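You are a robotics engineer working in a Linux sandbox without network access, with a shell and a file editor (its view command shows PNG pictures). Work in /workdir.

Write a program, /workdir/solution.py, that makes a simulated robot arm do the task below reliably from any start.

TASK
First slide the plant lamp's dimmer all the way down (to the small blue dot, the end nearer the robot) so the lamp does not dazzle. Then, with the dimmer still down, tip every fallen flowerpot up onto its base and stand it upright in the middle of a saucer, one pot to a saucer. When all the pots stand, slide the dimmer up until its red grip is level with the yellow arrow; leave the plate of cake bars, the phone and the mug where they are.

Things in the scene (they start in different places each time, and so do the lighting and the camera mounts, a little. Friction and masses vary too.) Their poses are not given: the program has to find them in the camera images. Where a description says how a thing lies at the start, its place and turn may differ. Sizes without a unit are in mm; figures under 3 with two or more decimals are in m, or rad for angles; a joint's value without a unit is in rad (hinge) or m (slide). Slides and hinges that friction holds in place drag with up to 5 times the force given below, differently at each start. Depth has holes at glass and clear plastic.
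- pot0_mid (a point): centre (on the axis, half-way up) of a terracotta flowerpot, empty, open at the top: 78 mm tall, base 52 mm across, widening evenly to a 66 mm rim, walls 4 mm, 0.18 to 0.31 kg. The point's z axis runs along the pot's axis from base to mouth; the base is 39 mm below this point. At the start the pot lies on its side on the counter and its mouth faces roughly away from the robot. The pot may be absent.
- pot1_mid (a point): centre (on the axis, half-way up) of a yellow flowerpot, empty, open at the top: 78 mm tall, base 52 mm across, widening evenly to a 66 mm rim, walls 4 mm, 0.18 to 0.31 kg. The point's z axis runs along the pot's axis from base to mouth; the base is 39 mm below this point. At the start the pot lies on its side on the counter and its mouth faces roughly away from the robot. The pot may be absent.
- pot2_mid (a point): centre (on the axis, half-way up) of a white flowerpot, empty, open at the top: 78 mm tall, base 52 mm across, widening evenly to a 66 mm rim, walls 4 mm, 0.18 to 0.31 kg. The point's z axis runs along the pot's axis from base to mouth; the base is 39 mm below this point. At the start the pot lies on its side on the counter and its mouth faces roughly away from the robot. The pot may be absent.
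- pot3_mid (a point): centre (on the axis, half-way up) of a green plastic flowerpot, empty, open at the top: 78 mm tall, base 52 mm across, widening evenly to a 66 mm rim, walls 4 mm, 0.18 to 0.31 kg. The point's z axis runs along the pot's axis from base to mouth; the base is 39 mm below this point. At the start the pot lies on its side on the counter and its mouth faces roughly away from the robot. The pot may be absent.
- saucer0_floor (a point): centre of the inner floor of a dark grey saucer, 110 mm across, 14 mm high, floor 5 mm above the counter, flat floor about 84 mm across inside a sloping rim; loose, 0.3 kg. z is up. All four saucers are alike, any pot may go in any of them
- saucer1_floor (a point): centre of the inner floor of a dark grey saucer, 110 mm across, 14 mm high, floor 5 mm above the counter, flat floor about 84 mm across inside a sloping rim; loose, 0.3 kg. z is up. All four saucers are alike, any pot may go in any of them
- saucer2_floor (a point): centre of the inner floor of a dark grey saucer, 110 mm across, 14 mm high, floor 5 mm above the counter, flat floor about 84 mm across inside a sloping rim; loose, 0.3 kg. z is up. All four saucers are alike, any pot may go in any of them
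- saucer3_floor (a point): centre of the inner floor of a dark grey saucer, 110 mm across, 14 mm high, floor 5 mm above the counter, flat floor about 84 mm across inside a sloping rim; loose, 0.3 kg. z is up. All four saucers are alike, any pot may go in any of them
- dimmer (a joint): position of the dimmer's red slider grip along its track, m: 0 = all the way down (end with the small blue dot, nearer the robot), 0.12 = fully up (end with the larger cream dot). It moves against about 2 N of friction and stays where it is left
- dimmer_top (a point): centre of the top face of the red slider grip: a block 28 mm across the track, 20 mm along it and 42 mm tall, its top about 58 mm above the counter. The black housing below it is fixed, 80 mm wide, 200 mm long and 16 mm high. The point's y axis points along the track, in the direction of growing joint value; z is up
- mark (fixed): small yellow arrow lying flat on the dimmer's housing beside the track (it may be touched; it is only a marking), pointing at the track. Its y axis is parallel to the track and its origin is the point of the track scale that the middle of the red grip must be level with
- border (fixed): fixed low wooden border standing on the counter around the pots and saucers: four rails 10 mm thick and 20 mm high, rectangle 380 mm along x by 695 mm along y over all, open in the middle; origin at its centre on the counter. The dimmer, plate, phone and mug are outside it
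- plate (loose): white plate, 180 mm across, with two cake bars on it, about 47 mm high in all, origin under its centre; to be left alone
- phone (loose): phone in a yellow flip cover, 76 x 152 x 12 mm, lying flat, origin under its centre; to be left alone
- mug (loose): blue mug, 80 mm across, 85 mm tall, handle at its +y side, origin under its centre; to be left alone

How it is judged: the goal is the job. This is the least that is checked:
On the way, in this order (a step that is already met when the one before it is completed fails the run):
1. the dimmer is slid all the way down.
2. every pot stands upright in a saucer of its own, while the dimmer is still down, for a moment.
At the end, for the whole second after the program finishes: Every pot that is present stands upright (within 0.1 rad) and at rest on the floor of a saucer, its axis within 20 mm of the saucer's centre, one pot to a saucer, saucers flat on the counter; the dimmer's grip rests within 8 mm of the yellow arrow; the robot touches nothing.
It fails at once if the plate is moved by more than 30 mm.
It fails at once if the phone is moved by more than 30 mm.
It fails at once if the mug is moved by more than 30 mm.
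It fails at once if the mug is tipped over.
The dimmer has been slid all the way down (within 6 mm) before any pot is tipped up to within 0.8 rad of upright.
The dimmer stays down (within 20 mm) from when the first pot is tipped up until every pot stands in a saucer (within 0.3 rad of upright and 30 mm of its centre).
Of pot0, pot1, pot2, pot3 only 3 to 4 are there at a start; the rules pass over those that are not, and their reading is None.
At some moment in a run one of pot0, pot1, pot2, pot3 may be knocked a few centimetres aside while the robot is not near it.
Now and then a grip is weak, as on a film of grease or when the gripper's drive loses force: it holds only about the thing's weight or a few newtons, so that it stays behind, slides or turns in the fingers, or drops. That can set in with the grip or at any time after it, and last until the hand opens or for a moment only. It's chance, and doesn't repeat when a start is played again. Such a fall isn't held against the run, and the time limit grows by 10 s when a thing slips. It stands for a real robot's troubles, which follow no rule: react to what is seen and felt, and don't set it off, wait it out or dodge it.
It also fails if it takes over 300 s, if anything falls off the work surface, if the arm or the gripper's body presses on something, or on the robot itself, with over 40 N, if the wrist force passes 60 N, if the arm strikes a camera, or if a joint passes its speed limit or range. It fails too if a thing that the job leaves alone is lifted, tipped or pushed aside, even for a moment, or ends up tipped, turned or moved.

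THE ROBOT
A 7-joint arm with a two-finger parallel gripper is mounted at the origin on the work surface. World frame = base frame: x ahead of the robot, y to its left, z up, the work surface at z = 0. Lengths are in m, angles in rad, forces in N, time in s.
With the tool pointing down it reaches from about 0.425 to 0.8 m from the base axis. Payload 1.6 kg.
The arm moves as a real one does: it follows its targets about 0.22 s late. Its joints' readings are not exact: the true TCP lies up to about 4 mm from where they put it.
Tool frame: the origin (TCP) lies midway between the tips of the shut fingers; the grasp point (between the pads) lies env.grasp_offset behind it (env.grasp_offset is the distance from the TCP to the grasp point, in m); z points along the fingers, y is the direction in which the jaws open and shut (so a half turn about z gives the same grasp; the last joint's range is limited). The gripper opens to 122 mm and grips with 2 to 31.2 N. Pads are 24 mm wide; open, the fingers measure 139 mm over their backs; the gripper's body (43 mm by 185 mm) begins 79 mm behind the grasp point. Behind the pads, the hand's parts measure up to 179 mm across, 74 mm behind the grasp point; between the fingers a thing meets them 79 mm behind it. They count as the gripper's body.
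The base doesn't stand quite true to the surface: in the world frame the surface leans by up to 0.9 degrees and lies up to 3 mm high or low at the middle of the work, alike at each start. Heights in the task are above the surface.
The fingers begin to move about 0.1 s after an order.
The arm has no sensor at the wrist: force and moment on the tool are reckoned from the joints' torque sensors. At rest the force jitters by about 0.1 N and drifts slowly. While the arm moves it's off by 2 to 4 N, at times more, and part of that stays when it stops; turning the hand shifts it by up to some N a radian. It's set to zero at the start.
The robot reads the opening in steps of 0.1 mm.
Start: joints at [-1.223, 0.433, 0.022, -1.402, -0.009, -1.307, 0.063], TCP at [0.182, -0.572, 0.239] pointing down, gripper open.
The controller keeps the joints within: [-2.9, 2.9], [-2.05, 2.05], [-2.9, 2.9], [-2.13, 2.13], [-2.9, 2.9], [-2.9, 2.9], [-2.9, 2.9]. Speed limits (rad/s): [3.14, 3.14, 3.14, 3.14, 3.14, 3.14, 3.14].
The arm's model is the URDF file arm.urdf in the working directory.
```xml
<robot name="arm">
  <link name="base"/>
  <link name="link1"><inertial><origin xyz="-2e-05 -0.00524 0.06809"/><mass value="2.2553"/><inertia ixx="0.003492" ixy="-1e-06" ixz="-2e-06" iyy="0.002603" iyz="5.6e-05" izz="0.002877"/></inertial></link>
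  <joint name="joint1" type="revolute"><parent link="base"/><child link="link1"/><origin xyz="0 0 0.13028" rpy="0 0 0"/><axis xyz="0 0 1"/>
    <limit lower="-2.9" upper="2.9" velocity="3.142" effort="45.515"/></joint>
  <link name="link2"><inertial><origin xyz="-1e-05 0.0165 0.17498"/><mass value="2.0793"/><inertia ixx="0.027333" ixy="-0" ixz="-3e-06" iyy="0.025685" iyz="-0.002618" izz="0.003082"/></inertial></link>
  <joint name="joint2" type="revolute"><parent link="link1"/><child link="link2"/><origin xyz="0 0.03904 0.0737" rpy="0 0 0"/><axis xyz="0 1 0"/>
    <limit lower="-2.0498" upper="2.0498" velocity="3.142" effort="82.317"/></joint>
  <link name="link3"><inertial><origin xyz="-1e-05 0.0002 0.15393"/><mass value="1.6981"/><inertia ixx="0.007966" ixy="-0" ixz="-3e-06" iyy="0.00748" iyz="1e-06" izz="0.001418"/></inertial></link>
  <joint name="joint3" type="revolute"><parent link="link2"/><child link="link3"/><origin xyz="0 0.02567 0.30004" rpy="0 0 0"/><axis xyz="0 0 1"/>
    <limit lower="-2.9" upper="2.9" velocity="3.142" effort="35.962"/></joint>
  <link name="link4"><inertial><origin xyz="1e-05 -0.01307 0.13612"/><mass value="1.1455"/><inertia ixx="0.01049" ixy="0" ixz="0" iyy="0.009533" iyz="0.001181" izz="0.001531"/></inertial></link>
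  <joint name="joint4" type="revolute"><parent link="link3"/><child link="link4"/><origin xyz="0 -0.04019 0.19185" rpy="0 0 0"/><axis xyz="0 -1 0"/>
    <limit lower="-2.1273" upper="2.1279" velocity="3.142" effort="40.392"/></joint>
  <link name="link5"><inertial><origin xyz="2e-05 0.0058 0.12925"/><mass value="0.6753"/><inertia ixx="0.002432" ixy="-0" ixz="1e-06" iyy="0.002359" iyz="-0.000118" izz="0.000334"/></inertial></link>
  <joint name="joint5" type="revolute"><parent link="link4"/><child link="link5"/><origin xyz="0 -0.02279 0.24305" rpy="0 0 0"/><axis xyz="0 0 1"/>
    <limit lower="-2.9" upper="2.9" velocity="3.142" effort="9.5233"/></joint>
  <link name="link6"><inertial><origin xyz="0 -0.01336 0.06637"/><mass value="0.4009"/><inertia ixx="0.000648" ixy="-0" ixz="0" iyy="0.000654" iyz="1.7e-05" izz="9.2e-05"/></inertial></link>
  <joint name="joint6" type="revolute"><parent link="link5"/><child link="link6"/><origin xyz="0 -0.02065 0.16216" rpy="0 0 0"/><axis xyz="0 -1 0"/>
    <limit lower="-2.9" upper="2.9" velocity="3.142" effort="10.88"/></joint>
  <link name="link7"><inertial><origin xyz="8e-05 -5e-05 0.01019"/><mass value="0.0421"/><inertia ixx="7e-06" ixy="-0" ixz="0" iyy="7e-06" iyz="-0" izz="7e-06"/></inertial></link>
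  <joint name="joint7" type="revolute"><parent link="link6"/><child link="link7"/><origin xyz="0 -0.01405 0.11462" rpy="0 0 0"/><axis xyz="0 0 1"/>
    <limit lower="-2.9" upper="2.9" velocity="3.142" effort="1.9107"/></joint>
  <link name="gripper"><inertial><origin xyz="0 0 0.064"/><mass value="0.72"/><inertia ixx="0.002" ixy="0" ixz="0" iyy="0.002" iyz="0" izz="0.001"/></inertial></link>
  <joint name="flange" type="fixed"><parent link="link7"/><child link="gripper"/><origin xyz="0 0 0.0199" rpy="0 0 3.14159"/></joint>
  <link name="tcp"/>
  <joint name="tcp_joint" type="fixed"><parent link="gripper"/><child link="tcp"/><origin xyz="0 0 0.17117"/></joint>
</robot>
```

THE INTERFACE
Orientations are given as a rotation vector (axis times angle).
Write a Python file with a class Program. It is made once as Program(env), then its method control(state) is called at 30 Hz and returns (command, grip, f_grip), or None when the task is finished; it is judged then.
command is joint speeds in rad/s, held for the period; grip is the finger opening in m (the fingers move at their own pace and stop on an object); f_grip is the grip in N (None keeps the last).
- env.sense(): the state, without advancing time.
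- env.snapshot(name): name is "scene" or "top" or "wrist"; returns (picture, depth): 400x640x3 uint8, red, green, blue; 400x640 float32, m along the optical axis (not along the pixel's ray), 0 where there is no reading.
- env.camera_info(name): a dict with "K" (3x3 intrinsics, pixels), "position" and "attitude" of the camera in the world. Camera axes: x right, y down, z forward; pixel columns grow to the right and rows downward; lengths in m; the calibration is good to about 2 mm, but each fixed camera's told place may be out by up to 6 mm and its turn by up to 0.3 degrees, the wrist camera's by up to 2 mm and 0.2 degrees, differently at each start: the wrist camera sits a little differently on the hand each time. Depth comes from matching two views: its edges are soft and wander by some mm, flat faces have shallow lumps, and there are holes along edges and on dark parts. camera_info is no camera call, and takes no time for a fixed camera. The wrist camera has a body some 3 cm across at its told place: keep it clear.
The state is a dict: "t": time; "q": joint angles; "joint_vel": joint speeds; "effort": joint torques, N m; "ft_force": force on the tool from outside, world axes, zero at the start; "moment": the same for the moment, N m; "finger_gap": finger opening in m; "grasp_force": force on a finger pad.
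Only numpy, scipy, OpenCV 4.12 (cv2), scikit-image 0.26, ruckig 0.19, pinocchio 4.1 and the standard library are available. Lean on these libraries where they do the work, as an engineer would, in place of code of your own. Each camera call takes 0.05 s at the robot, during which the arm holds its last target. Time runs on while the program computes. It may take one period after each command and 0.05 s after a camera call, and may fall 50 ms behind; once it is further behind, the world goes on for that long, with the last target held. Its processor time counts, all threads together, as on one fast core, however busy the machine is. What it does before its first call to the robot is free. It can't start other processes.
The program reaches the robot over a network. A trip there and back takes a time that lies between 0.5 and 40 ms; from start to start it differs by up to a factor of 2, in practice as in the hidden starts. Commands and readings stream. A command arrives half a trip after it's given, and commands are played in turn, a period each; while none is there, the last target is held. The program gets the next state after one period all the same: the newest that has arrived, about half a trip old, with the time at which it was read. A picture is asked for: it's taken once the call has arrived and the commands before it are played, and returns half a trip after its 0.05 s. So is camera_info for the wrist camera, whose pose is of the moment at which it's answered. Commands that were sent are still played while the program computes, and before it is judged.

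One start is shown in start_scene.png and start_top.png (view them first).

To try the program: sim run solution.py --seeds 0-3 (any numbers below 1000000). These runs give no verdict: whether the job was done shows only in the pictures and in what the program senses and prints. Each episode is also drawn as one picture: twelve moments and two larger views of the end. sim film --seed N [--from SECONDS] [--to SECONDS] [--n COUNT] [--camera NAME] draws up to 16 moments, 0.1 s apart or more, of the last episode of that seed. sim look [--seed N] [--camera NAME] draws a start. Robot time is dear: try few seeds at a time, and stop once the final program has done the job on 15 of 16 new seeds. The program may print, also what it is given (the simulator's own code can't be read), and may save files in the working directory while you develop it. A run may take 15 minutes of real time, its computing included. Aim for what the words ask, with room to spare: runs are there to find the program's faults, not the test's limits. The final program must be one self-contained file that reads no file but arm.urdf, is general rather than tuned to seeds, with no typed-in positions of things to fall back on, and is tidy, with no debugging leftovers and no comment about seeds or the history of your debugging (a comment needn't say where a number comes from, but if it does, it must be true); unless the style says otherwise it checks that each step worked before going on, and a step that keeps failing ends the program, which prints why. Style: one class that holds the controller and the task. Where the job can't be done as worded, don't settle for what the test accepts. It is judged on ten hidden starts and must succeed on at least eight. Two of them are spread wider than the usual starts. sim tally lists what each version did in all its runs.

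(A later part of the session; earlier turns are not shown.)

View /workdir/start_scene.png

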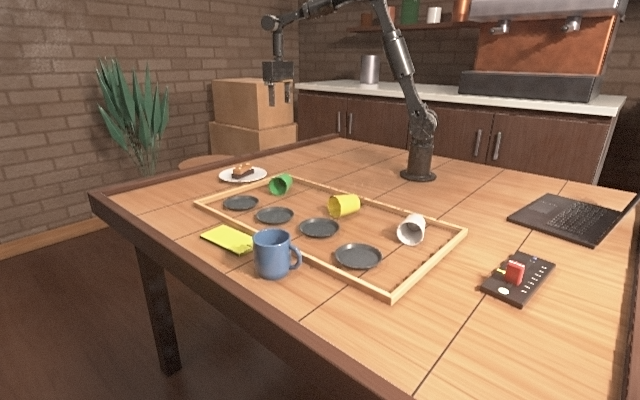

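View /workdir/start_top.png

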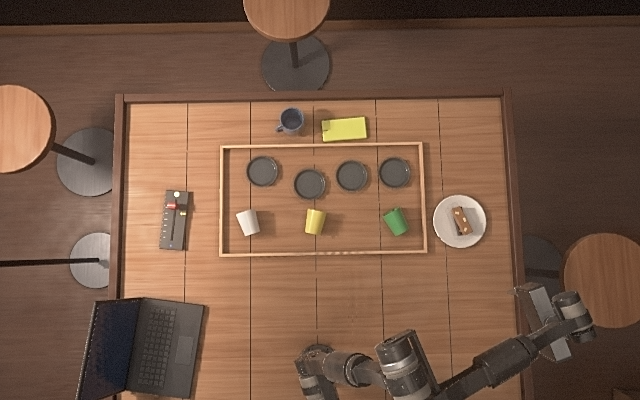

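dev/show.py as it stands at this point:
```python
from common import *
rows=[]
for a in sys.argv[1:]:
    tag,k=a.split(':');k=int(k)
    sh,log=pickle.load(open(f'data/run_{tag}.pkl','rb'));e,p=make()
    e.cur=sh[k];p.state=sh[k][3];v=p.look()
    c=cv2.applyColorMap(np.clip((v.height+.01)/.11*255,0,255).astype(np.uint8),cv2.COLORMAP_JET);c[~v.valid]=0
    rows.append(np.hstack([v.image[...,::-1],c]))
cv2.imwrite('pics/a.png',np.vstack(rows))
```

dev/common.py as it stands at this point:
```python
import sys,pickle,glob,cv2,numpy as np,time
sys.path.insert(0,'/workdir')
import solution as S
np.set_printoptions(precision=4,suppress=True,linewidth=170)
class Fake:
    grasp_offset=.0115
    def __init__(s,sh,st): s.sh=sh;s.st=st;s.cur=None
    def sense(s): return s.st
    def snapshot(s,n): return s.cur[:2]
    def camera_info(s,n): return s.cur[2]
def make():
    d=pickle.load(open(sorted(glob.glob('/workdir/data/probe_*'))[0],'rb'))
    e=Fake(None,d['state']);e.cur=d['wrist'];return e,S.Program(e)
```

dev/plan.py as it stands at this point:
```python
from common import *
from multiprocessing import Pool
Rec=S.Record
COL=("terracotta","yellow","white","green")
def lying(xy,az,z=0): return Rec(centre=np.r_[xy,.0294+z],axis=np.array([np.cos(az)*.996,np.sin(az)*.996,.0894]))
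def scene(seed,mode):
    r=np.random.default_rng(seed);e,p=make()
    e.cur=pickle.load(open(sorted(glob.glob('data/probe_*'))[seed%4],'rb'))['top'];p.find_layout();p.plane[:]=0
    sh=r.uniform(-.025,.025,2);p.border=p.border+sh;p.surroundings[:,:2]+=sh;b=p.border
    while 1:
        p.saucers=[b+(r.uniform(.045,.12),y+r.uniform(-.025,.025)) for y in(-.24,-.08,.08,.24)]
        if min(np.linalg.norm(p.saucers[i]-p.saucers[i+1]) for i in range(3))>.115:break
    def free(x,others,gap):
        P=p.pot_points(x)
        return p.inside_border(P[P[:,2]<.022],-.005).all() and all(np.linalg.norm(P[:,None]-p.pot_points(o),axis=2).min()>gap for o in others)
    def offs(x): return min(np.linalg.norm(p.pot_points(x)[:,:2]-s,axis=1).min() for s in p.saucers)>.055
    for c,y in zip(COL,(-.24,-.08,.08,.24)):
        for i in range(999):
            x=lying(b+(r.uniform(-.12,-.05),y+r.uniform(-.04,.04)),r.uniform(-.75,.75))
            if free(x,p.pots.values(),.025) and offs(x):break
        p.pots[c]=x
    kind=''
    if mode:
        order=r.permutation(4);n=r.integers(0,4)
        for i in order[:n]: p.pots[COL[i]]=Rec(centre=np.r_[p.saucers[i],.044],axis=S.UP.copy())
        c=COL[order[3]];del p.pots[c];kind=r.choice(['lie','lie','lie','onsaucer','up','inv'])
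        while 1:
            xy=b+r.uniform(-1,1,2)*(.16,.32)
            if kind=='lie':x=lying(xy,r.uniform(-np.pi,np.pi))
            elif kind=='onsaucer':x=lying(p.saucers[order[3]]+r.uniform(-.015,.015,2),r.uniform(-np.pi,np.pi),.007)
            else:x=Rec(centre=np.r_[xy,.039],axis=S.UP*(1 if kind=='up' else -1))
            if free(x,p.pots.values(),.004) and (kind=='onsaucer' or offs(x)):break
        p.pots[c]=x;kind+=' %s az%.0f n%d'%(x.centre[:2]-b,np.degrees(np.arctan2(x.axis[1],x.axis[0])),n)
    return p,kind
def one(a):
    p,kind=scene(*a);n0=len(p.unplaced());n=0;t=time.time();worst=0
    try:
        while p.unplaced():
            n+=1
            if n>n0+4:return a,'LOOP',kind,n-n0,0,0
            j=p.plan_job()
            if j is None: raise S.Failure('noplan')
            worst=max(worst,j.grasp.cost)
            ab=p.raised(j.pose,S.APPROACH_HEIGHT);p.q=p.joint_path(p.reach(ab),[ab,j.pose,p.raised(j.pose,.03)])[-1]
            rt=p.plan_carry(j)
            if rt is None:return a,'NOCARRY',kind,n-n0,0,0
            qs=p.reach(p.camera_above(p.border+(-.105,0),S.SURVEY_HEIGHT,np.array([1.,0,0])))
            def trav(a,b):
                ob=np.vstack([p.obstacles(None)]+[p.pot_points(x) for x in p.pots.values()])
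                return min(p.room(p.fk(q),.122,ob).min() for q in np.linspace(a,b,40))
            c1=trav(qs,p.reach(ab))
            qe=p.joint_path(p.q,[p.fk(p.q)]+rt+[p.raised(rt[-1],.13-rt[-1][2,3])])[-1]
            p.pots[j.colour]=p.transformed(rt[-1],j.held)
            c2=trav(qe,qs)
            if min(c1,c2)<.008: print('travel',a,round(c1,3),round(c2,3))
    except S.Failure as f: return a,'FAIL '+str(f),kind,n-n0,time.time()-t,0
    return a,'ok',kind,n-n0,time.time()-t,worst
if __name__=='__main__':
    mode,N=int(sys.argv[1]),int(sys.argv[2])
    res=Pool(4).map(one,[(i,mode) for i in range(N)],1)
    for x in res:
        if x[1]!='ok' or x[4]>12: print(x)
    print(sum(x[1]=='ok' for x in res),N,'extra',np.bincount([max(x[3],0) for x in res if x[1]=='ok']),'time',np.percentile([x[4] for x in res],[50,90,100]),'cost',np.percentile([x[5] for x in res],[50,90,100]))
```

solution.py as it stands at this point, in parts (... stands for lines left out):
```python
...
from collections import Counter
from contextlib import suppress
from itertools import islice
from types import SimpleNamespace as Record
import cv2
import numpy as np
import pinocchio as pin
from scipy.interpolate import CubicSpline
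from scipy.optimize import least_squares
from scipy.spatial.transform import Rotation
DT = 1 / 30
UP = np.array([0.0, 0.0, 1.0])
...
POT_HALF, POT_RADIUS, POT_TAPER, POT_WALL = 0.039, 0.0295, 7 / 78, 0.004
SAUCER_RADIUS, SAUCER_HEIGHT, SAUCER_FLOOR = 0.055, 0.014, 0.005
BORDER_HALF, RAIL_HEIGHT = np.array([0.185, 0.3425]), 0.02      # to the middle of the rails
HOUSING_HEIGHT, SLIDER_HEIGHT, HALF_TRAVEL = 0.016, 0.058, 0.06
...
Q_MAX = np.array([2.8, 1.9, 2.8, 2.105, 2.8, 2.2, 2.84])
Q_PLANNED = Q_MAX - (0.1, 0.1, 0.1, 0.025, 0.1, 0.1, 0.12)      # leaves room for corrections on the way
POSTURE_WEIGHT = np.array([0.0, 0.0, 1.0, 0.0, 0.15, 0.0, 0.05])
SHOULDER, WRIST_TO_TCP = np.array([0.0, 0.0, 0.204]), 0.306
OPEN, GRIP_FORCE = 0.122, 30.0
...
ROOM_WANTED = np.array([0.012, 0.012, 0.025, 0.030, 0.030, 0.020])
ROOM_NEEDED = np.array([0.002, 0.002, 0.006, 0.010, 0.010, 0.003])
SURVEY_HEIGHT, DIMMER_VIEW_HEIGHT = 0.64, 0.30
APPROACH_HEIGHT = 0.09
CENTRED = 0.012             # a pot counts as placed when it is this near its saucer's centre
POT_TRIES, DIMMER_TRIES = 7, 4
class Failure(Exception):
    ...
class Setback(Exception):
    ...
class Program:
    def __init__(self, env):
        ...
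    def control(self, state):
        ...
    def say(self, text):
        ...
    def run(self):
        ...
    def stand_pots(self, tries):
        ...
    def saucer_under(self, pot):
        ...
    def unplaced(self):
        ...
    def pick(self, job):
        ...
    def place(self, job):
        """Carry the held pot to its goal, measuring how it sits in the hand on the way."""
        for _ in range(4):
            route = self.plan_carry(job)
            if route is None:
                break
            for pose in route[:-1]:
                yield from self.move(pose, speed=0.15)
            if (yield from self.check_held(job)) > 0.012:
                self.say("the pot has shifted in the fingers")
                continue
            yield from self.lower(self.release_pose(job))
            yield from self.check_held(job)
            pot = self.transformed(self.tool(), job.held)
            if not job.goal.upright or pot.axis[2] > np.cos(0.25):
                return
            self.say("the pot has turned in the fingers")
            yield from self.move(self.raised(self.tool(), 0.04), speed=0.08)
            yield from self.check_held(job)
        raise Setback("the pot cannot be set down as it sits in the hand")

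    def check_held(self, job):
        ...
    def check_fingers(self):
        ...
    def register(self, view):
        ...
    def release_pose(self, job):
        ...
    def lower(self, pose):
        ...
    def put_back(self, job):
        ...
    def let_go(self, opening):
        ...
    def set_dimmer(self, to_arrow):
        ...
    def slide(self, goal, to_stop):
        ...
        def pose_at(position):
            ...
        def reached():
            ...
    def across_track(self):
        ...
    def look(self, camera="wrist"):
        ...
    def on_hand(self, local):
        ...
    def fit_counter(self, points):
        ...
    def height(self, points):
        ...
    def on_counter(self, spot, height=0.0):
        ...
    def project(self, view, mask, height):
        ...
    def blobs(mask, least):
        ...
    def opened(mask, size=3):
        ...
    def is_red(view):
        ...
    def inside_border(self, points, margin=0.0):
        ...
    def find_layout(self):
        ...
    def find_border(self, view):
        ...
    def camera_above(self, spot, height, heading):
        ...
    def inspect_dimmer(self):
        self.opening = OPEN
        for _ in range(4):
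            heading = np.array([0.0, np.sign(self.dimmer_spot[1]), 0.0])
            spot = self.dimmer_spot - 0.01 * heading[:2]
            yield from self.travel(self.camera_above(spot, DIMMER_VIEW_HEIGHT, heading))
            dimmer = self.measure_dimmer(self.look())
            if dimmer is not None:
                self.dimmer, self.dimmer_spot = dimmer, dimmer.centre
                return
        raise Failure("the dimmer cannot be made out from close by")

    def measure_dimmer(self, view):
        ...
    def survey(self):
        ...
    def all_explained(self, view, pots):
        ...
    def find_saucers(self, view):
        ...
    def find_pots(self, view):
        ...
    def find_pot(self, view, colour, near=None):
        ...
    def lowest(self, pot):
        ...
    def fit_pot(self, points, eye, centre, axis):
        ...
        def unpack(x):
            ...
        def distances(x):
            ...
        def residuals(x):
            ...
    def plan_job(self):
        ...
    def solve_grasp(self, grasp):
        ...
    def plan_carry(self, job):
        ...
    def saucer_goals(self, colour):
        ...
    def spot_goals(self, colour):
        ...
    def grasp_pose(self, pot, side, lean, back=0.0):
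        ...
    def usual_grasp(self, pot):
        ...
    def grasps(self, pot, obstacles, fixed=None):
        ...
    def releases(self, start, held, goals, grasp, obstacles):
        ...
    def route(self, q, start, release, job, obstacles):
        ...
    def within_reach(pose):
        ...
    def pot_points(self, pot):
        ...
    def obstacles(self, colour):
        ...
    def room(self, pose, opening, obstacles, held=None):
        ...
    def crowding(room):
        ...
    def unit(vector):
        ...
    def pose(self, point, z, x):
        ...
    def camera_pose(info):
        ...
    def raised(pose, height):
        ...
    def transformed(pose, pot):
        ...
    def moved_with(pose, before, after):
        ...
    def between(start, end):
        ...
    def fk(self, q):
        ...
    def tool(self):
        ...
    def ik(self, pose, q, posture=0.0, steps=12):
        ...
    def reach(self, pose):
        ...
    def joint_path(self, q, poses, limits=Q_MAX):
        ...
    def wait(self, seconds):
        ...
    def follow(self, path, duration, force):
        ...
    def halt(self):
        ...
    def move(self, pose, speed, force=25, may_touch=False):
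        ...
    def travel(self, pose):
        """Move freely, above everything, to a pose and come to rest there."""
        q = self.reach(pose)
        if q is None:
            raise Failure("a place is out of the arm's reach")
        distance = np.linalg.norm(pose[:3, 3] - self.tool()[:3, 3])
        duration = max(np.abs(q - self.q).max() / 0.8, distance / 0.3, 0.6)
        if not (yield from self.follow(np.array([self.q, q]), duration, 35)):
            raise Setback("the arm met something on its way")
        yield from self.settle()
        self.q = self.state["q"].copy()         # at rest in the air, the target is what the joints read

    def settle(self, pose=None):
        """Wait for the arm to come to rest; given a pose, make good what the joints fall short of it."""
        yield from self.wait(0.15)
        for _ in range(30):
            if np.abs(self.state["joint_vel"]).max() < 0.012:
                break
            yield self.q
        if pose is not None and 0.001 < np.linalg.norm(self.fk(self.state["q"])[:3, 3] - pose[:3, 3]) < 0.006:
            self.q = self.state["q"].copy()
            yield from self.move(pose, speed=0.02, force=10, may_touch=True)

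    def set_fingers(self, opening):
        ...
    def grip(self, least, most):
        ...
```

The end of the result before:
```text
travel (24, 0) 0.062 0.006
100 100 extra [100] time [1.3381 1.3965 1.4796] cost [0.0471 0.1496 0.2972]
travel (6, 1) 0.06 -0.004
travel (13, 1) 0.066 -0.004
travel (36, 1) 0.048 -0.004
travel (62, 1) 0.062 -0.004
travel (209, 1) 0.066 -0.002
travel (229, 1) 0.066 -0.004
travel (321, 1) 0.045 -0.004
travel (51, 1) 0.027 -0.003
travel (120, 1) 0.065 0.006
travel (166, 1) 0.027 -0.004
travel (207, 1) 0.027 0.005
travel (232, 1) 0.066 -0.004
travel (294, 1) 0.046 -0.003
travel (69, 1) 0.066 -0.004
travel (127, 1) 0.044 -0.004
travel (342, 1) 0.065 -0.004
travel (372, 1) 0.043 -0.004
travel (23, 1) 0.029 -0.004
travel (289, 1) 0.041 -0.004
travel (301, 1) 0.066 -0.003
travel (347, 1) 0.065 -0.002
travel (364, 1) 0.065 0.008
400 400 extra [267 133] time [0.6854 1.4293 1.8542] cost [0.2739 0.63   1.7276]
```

```bash
cd /workdir; python - <<'E'
s=open('solution.py').read()
a='''        distance = np.linalg.norm(pose[:3, 3] - self.tool()[:3, 3])
'''
assert a in s
s=s.replace(a,'''        for _ in range(4):
            if not self.dips(self.q, q):
                break
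            yield from self.move(self.raised(self.tool(), 0.05), speed=0.15)
'''+a)
s=s.replace('''    def settle(''','''    def dips(self, start, end):
        """Whether the hand would sink among the pots as the joints turn evenly from start to end."""
        heights = [self.room(self.fk(q), OPEN, np.zeros((0, 3))).min() for q in np.linspace(start, end, 20)]
        return min(heights) < min(0.115, heights[0], heights[-1]) - 0.003

    def settle(''')
open('solution.py','w').write(s)
t=open('dev/plan.py').read()
t=t.replace("            c2=trav(qe,qs)\n","""            for _ in range(4):
                if not p.dips(qe,qs):break
                qe=p.joint_path(qe,[p.fk(qe),p.raised(p.fk(qe),.05)])[-1]
            else: print('stilldips',a)
            if p.dips(qs,p.reach(ab)): print('dipin',a)
            c2=trav(qe,qs)
""").replace("min(c1,c2)<.008","min(c1,c2)<.015")
open('dev/plan.py','w').write(t)
E
export OMP_NUM_THREADS=1 OPENBLAS_NUM_THREADS=1; python dev/plan.py 0 60;python dev/plan.py 1 300
cat > dev/inject_tail.py <<'E'

_D = Program
class Program(_D):
    """Test harness: loosens or opens the fingers part-way through some carries."""
    def __init__(s, env):
        super().__init__(env); s.rng=np.random.default_rng(s.tag); s.t0=None; s.left=3; s.mode=None
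    def control(s,st):
        r=super().control(st)
        if r is None: return r
        if not s.holding:
            if s.opening>0: s.t0=None
        elif s.t0 is None:
            s.t0=st['t']+s.rng.uniform(0,6); s.mode=s.rng.choice(['drop','drop','weak']) if s.left>0 else None; s.left-=1
            if s.mode: s.say('INJECT %s at %.1f'%(s.mode,s.t0))
        if s.t0 is not None and st['t']>s.t0:
            if s.mode=='drop' and st['t']<s.t0+.3: return r[0],.075,r[2]
            if s.mode=='weak': return r[0],r[1],2.0
        return r
E
cat solution.py dev/dbg_tail.py dev/inject_tail.py > dev/inj.py; sim run dev/inj.py --seeds 3-5 --film
```

```text
60 60 extra [60] time [1.3451 1.4186 1.5857] cost [0.0405 0.124  0.2693]
300 300 extra [196 104] time [0.7077 1.5048 1.914 ] cost [0.2709 0.5717 1.7276]
seed 3: ran (119.03 s, 7.92 s of it while the program computed)
  peaks (forces smoothed over 0.04 s; joint_speed as a share of its limit): {'wrist_N': 23.52, 'joint_speed': 0.49}
  printed:
    tag 227307731
      4.2 s  dimmer at 73.8 mm, wanted 0.0 mm
     16.9 s  dimmer at 1.9 mm, wanted 0.0 mm
     19.2 s  #3 w (474,-186,28) az24 tilt85 off141.0 m0.15 | y (500,64,28) az2 tilt84 off137.6 m0.11 | t (448,-66,27) az-14 tilt85 off194.9 m0.14 | g (441,214,27) az-29 tilt85 off196.4 m0.13
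     19.2 s  moving the white pot to a saucer
     25.0 s  INJECT weak at 29.8
     25.8 s    held #5 shift 4.3 gap 59.6
     33.0 s    lowered dz -8.8 F [-2.6 -2.4  2.6] pitch 30 err [1.  6.3]
     33.1 s    held #7 shift 8.8 gap 59.4
     37.9 s  #8 y (500,63,28) az1 tilt84 off136.9 m0.12 | t (449,-67,27) az-14 tilt85 off194.6 m0.16 | w (577,-267,46) az-67 tilt5 off10.7 m0.22 | g (423,268,28) az-37 tilt85 off219.3 m0.11
     37.9 s  moving the yellow pot to a saucer
     43.6 s  INJECT weak at 45.8
     46.6 s  setback: the pot has slipped out of the fingers
     50.1 s  #11 t (449,-67,27) az-14 tilt85 off196.8 m0.15 | w (577,-267,47) az-42 tilt5 off10.9 m0.34 | g (422,267,28) az-39 tilt85 off219.8 m0.12 | y (610,126,44) az73 tilt4 off90.7 m0.21
     50.1 s  moving the yellow pot to a saucer
     56.0 s  INJECT drop at 60.0
     56.9 s    held #13 shift 6.4 gap 61.4
     61.0 s    lowered dz -1.4 F [-3.  -3.5  4.8] pitch 51 err [-0.7  4.9]
     61.1 s    held #15 shift 4.3 gap 60.3
     65.6 s  #16 t (449,-67,27) az-15 tilt85 off194.4 m0.14 | w (577,-267,46) az-72 tilt4 off10.5 m0.30 | g (422,267,28) az-40 tilt85 off219.2 m0.14 | y (633,45,46) az1 tilt4 off4.9 m0.25
     65.6 s  moving the terracotta pot to a saucer
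     78.3 s    lowered dz 0.4 F [-5.2  0.   5.5] pitch 51 err [0.4 5.6]
     82.5 s  #21 w (576,-267,47) az-62 tilt6 off10.3 m0.32 | g (423,268,28) az-41 tilt85 off219.2 m0.13 | t (633,-130,47) az25 tilt6 off3.4 m0.30 | y (633,45,45) az33 tilt2 off4.4 m0.25
     82.5 s  moving the green pot to a saucer
     95.1 s    lowered dz 0.5 F [-2.6 -1.   2.9] pitch 40 err [-0.3  1.4]
     99.7 s  #26 g (637,219,45) az40 tilt3 off7.5 m0.17 | w (577,-267,47) az-51 tilt7 off10.1 m0.29 | y (634,46,45) az36 tilt2 off4.9 m0.22 | t (634,-129,47) az-13 tilt6 off3.5 m0.26
    103.1 s  dimmer at 2.0 mm, wanted 77.9 mm
    114.5 s  dimmer at 77.0 mm, wanted 77.9 mm
    116.8 s  #29 g (637,219,45) az76 tilt3 off7.7 m0.15 | w (578,-268,46) az-86 tilt3 off9.4 m0.25 | t (634,-131,46) az2 tilt5 off2.4 m0.28 | y (634,45,46) az-10 tilt5 off5.2 m0.27
    116.8 s  done
seed 4: ran (138.94 s, 8.99 s of it while the program computed)
  peaks (forces smoothed over 0.04 s; joint_speed as a share of its limit): {'wrist_N': 14.83, 'joint_speed': 0.65}
  printed:
    tag 227307973
      4.3 s  dimmer at 78.6 mm, wanted 0.0 mm
     15.9 s  dimmer at 1.5 mm, wanted 0.0 mm
     18.2 s  #3 t (489,-175,28) az4 tilt85 off138.9 m0.15 | w (481,143,29) az-17 tilt85 off155.1 m0.17 | g (472,-274,29) az-15 tilt87 off129.1 m0.17 | y (486,10,28) az-2 tilt84 off154.0 m0.15
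     18.2 s  moving the white pot to a saucer
     24.4 s  INJECT weak at 26.0
     29.2 s    held #6 shift 99.9 gap 47.7
     29.2 s  the pot has shifted in the fingers
     31.3 s  setback: the pot has slipped out of the fingers
     35.7 s  #7 t (490,-174,28) az5 tilt85 off138.3 m0.17 | w (468,94,28) az-38 tilt84 off172.7 m0.16 | y (486,10,28) az0 tilt85 off153.6 m0.12 | g (472,-273,29) az-14 tilt86 off129.1 m0.12
     35.7 s  moving the terracotta pot to a saucer
     41.3 s  INJECT drop at 44.0
     45.1 s  setback: the pot has slipped out of the fingers
     48.5 s  #10 t (568,-190,29) az5 tilt85 off86.5 m0.15 | y (485,10,28) az0 tilt86 off154.4 m0.13 | w (468,94,28) az-36 tilt84 off173.1 m0.14 | g (471,-273,29) az-15 tilt86 off130.5 m0.16
     48.5 s  moving the white pot to a saucer
     54.0 s  INJECT drop at 59.3
     61.7 s    lowered dz 10.1 F [1.6 1.2 9.5] pitch 19 err [-0.2  4.2]
     61.8 s    held #14 shift 10.6 gap 61.4
     67.1 s  #15 t (570,-189,29) az3 tilt85 off86.7 m0.14 | y (485,10,28) az-0 tilt86 off154.5 m0.13 | w (620,211,45) az32 tilt5 off1.1 m0.18 | g (473,-273,29) az-14 tilt86 off128.1 m0.13
     67.1 s  moving the yellow pot to a saucer
     80.0 s    lowered dz -0.7 F [-0.4 -0.3  7.8] pitch 51 err [-1.3  4.6]
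     84.0 s  #20 t (568,-190,29) az3 tilt85 off87.2 m0.13 | w (620,211,45) az52 tilt3 off0.5 m0.22 | g (469,-272,29) az-13 tilt86 off132.2 m0.13 | y (636,49,46) az8 tilt5 off2.3 m0.19
     84.0 s  moving the terracotta pot to a saucer
     98.2 s    lowered dz -1.4 F [ 4.5 -3.7  7. ] pitch 30 err [-2.4  5.4]
    103.0 s  #25 g (470,-273,29) az-14 tilt85 off131.2 m0.16 | w (621,210,46) az37 tilt4 off0.8 m0.23 | y (637,49,46) az16 tilt3 off1.5 m0.18 | t (612,-106,46) az47 tilt3 off6.9 m0.27
    103.0 s  moving the green pot to a saucer
    115.6 s    lowered dz 1.1 F [-1.7  3.6  5.7] pitch 50 err [-1.   6.1]
    119.9 s  #30 w (621,211,45) az50 tilt3 off1.1 m0.23 | g (602,-273,46) az-21 tilt4 off1.3 m0.23 | y (637,49,46) az84 tilt3 off1.6 m0.22 | t (612,-106,47) az50 tilt6 off7.2 m0.25
    123.3 s  dimmer at 1.6 mm, wanted 80.9 mm
    134.5 s  dimmer at 80.0 mm, wanted 80.9 mm
    136.8 s  #33 w (620,210,43) az45 tilt4 off1.1 m0.23 | g (602,-273,46) az-1 tilt4 off1.1 m0.23 | y (636,49,46) az7 tilt3 off0.9 m0.21 | t (611,-106,46) az40 tilt5 off7.0 m0.29
    136.8 s  done
seed 5: ran (118.45 s, 7.83 s of it while the program computed)
  peaks (forces smoothed over 0.04 s; joint_speed as a share of its limit): {'wrist_N': 16.91, 'joint_speed': 0.46}
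  printed:
    tag 227308017
      4.5 s  dimmer at 93.6 mm, wanted 0.0 mm
     16.5 s  dimmer at 1.3 mm, wanted 0.0 mm
     18.9 s  #3 t (463,-283,28) az-17 tilt84 off178.7 m0.16 | y (494,223,29) az-1 tilt86 off161.6 m0.17 | w (510,21,28) az24 tilt86 off135.8 m0.11 | g (451,-131,28) az-46 tilt85 off192.3 m0.12
     18.9 s  moving the yellow pot to a saucer
     24.5 s  INJECT drop at 24.9
     25.3 s    held #5 shift 32.5 gap 74.7
     25.3 s  setback: the pot has stayed behind
     28.9 s  #6 y (505,221,28) az2 tilt85 off151.0 m0.14 | t (466,-284,29) az-19 tilt84 off176.6 m0.19 | w (509,21,29) az26 tilt85 off136.8 m0.10 | g (451,-131,28) az-48 tilt84 off192.4 m0.11
     28.9 s  moving the yellow pot to a saucer
     35.3 s  INJECT drop at 40.7
     42.8 s    lowered dz 11.3 F [-7.9 -5.3 10.6] pitch 40 err [0. 0.]
     43.0 s    held #10 shift 12.3 gap 60.2
     47.1 s  #11 t (462,-283,28) az-18 tilt84 off179.6 m0.20 | w (509,21,28) az26 tilt86 off136.6 m0.13 | y (663,228,45) az157 tilt2 off8.1 m0.20 | g (451,-130,28) az-48 tilt85 off192.5 m0.16
     47.1 s  moving the terracotta pot to a saucer
     52.7 s  INJECT weak at 57.3
     59.8 s    lowered dz -6.1 F [-2.2 -1.2  1.3] pitch 40 err [0. 0.]
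     60.0 s    held #15 shift 7.5 gap 59.8
     64.2 s  #16 t (630,-299,46) az-2 tilt4 off8.3 m0.27 | w (509,21,28) az24 tilt85 off136.4 m0.14 | y (663,227,45) az88 tilt3 off7.8 m0.17 | g (468,-172,28) az-43 tilt85 off187.8 m0.11
     64.2 s  moving the white pot to a saucer
     77.7 s    lowered dz 1.0 F [-4.5 -6.6  4.9] pitch 50 err [-3.9  5.3]
     81.7 s  #21 t (631,-299,47) az15 tilt6 off7.8 m0.31 | y (663,227,45) az156 tilt2 off8.2 m0.20 | g (470,-174,29) az-42 tilt86 off187.4 m0.11 | w (638,69,46) az69 tilt4 off0.2 m0.22
     81.7 s  moving the green pot to a saucer
     94.6 s    lowered dz 1.1 F [-1.6  1.9  3.6] pitch 40 err [0.6 7.5]
     99.1 s  #26 y (663,227,45) az97 tilt2 off8.5 m0.22 | t (631,-297,47) az-48 tilt5 off7.2 m0.28 | w (638,70,41) az12 tilt1 off0.9 m0.16 | g (639,-97,46) az49 tilt4 off3.1 m0.27
    102.6 s  dimmer at 1.1 mm, wanted 86.9 mm
    113.9 s  dimmer at 87.0 mm, wanted 86.9 mm
    116.3 s  #29 t (631,-298,46) az-47 tilt4 off7.4 m0.27 | y (663,227,45) az83 tilt2 off8.0 m0.18 | w (638,70,45) az25 tilt2 off1.5 m0.21 | g (639,-97,46) az3 tilt3 off3.7 m0.29
    116.3 s  done
seed 3 drawn, picture: /workdir/pics/film_18_3.png
seed 4 drawn, picture: /workdir/pics/film_18_4.png
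seed 5 drawn, picture: /workdir/pics/film_18_5.png
3 run
```

View /workdir/pics/film_18_5.png

```bash
cd /workdir; python dev/show.py 227307973:6 227308017:9 227307731:24 227307731:29; cat > dev/t4.py <<'E'
from common import *
for f in sorted(glob.glob('data/run_*.pkl')):
    sh,log=pickle.load(open(f,'rb'));e,p=make()
    if len(sh)<20: continue
    def look(k,n='wrist'): e.cur=sh[k];p.state=sh[k][3];return p.look(n)
    e.cur=sh[0];p.find_layout()
    for k in(3,len(sh)-1):
        v=look(k);p.border=p.find_border(v);out=[]
        for c,x in sorted(p.find_pots(v).items()):
            m=v.valid&(v.height>.03)&(np.linalg.norm(v.points-x.centre,axis=-1)<.052)
            out.append('%s n%d H%s S%s V%s'%(c[0],x.pixels,*[np.percentile(a[m],[10,90]).astype(int) for a in(v.hue,v.saturation,v.value)]))
        print(f[-7:-4],' | '.join(out))
E
python dev/t4.py
```

View /workdir/pics/a.png

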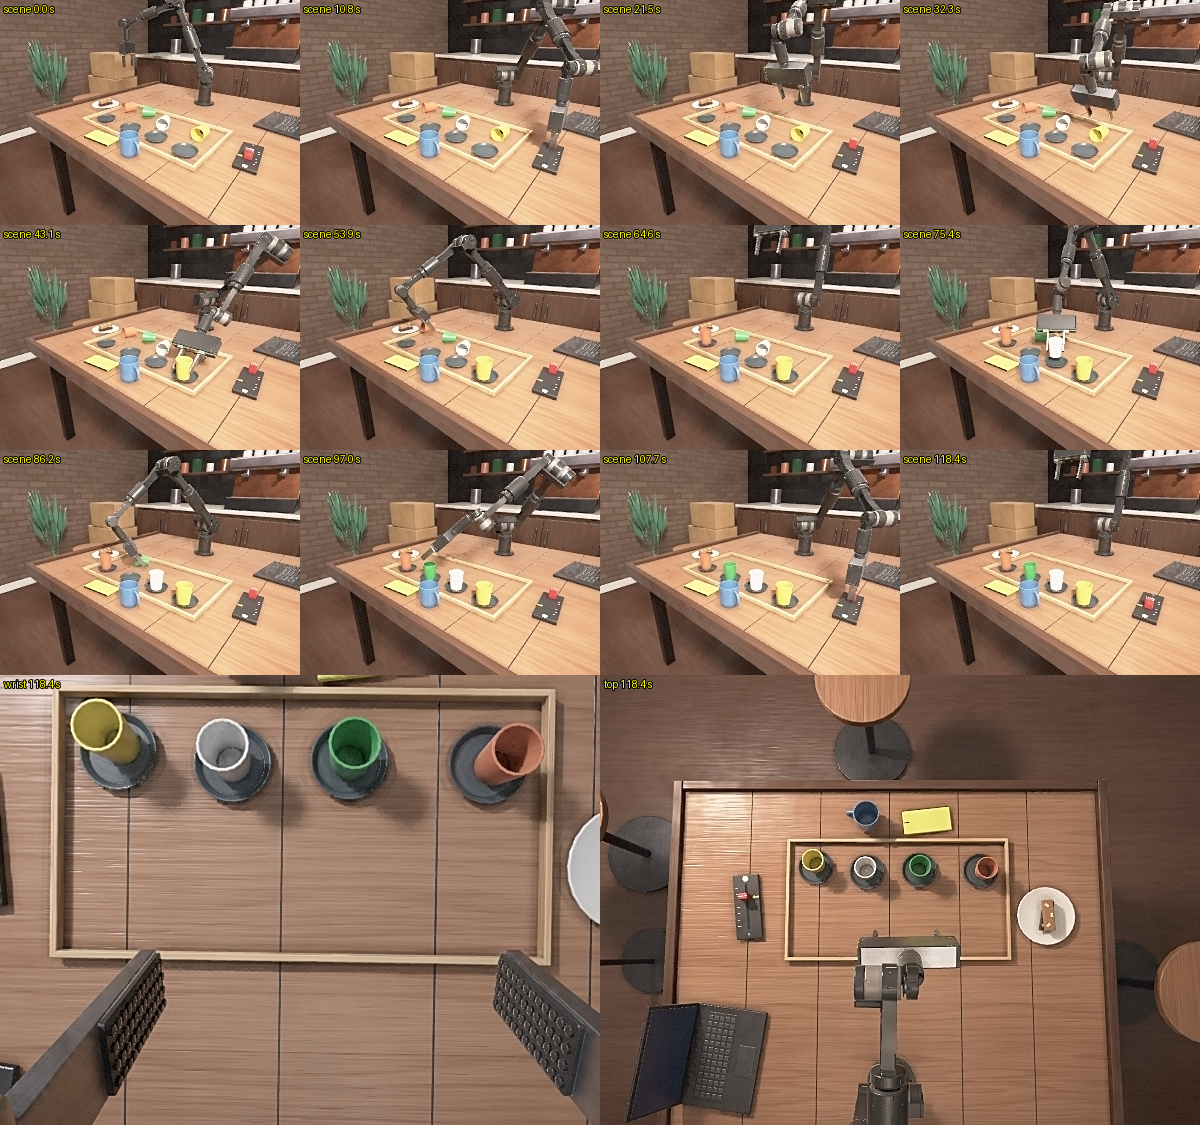

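```text
488 g n1655 H[55 66] S[ 48 106] V[123 215] | t n2026 H[7 9] S[ 83 117] V[151 228] | w n2080 H[18 30] S[ 6 24] V[165 240]
488 g n1711 H[54 66] S[ 49 106] V[121 218] | t n1803 H[7 8] S[ 92 160] V[ 93 199] | w n2147 H[18 30] S[ 6 24] V[166 241]
523 g n2076 H[50 64] S[75 90] V[110 175] | t n2057 H[8 9] S[108 127] V[129 175] | w n2028 H[17 25] S[ 5 25] V[167 210] | y n2061 H[24 26] S[102 117] V[173 211]
523 g n1950 H[51 62] S[ 65 106] V[ 78 157] | t n2125 H[8 9] S[108 126] V[129 175] | w n2062 H[16 30] S[ 5 30] V[152 216] | y n2068 H[24 26] S[102 116] V[178 213]
180 g n2059 H[50 64] S[75 90] V[109 175] | t n2025 H[8 9] S[108 127] V[127 175] | w n2050 H[17 25] S[ 5 26] V[167 211] | y n2068 H[24 26] S[102 117] V[175 211]
180 g n1829 H[51 61] S[ 64 105] V[ 82 163] | t n1862 H[7 8] S[ 87 158] V[ 88 183] | w n1473 H[14 23] S[ 6 29] V[114 233] | y n1577 H[21 25] S[ 78 145] V[119 242]
188 g n2091 H[57 66] S[60 96] V[119 194] | w n1957 H[  4 165] S[ 2 19] V[167 240] | y n2002 H[24 25] S[101 122] V[170 233]
188 g n1815 H[63 66] S[ 64 150] V[ 70 171] | w n1642 H[  5 150] S[ 3 28] V[127 243] | y n1612 H[23 25] S[ 87 155] V[128 243]
294 g n1655 H[55 66] S[ 48 106] V[123 215] | t n2026 H[7 9] S[ 83 117] V[151 228] | w n2080 H[18 30] S[ 6 24] V[165 240]
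294 g n1417 H[64 68] S[ 65 140] V[ 87 182] | t n1686 H[7 8] S[ 88 155] V[ 96 201] | w n1963 H[15 34] S[ 8 35] V[126 229]
731 g n1764 H[54 66] S[ 59 109] V[100 224] | t n1926 H[7 9] S[ 76 123] V[131 218] | w n2074 H[13 17] S[ 7 20] V[171 227] | y n2039 H[23 26] S[ 90 128] V[155 244]
731 g n1900 H[57 66] S[ 64 150] V[ 86 191] | t n1490 H[7 8] S[ 84 154] V[ 95 196] | w n1808 H[13 19] S[ 8 17] V[131 231] | y n1456 H[22 25] S[ 80 153] V[121 240]
973 g n1939 H[58 66] S[55 93] V[128 201] | t n2112 H[ 7 10] S[ 93 115] V[129 209] | w n2038 H[ 0 60] S[ 0 29] V[151 255] | y n1925 H[24 26] S[ 95 124] V[156 242]
973 g n1741 H[59 65] S[ 65 109] V[ 83 170] | t n1390 H[7 8] S[ 78 143] V[ 95 197] | w n1923 H[14 75] S[ 2 46] V[120 231] | y n1460 H[21 26] S[ 84 150] V[119 238]
017 g n1723 H[56 67] S[ 48 109] V[102 210] | t n2094 H[8 9] S[102 123] V[134 210] | w n2011 H[  0 165] S[ 2 17] V[158 214] | y n2041 H[22 25] S[107 128] V[137 223]
017 g n1410 H[65 69] S[ 68 159] V[ 70 167] | t n2088 H[7 8] S[100 164] V[100 193] | w n1555 H[  0 135] S[ 2 33] V[106 234] | y n1973 H[20 24] S[ 77 159] V[120 221]
```

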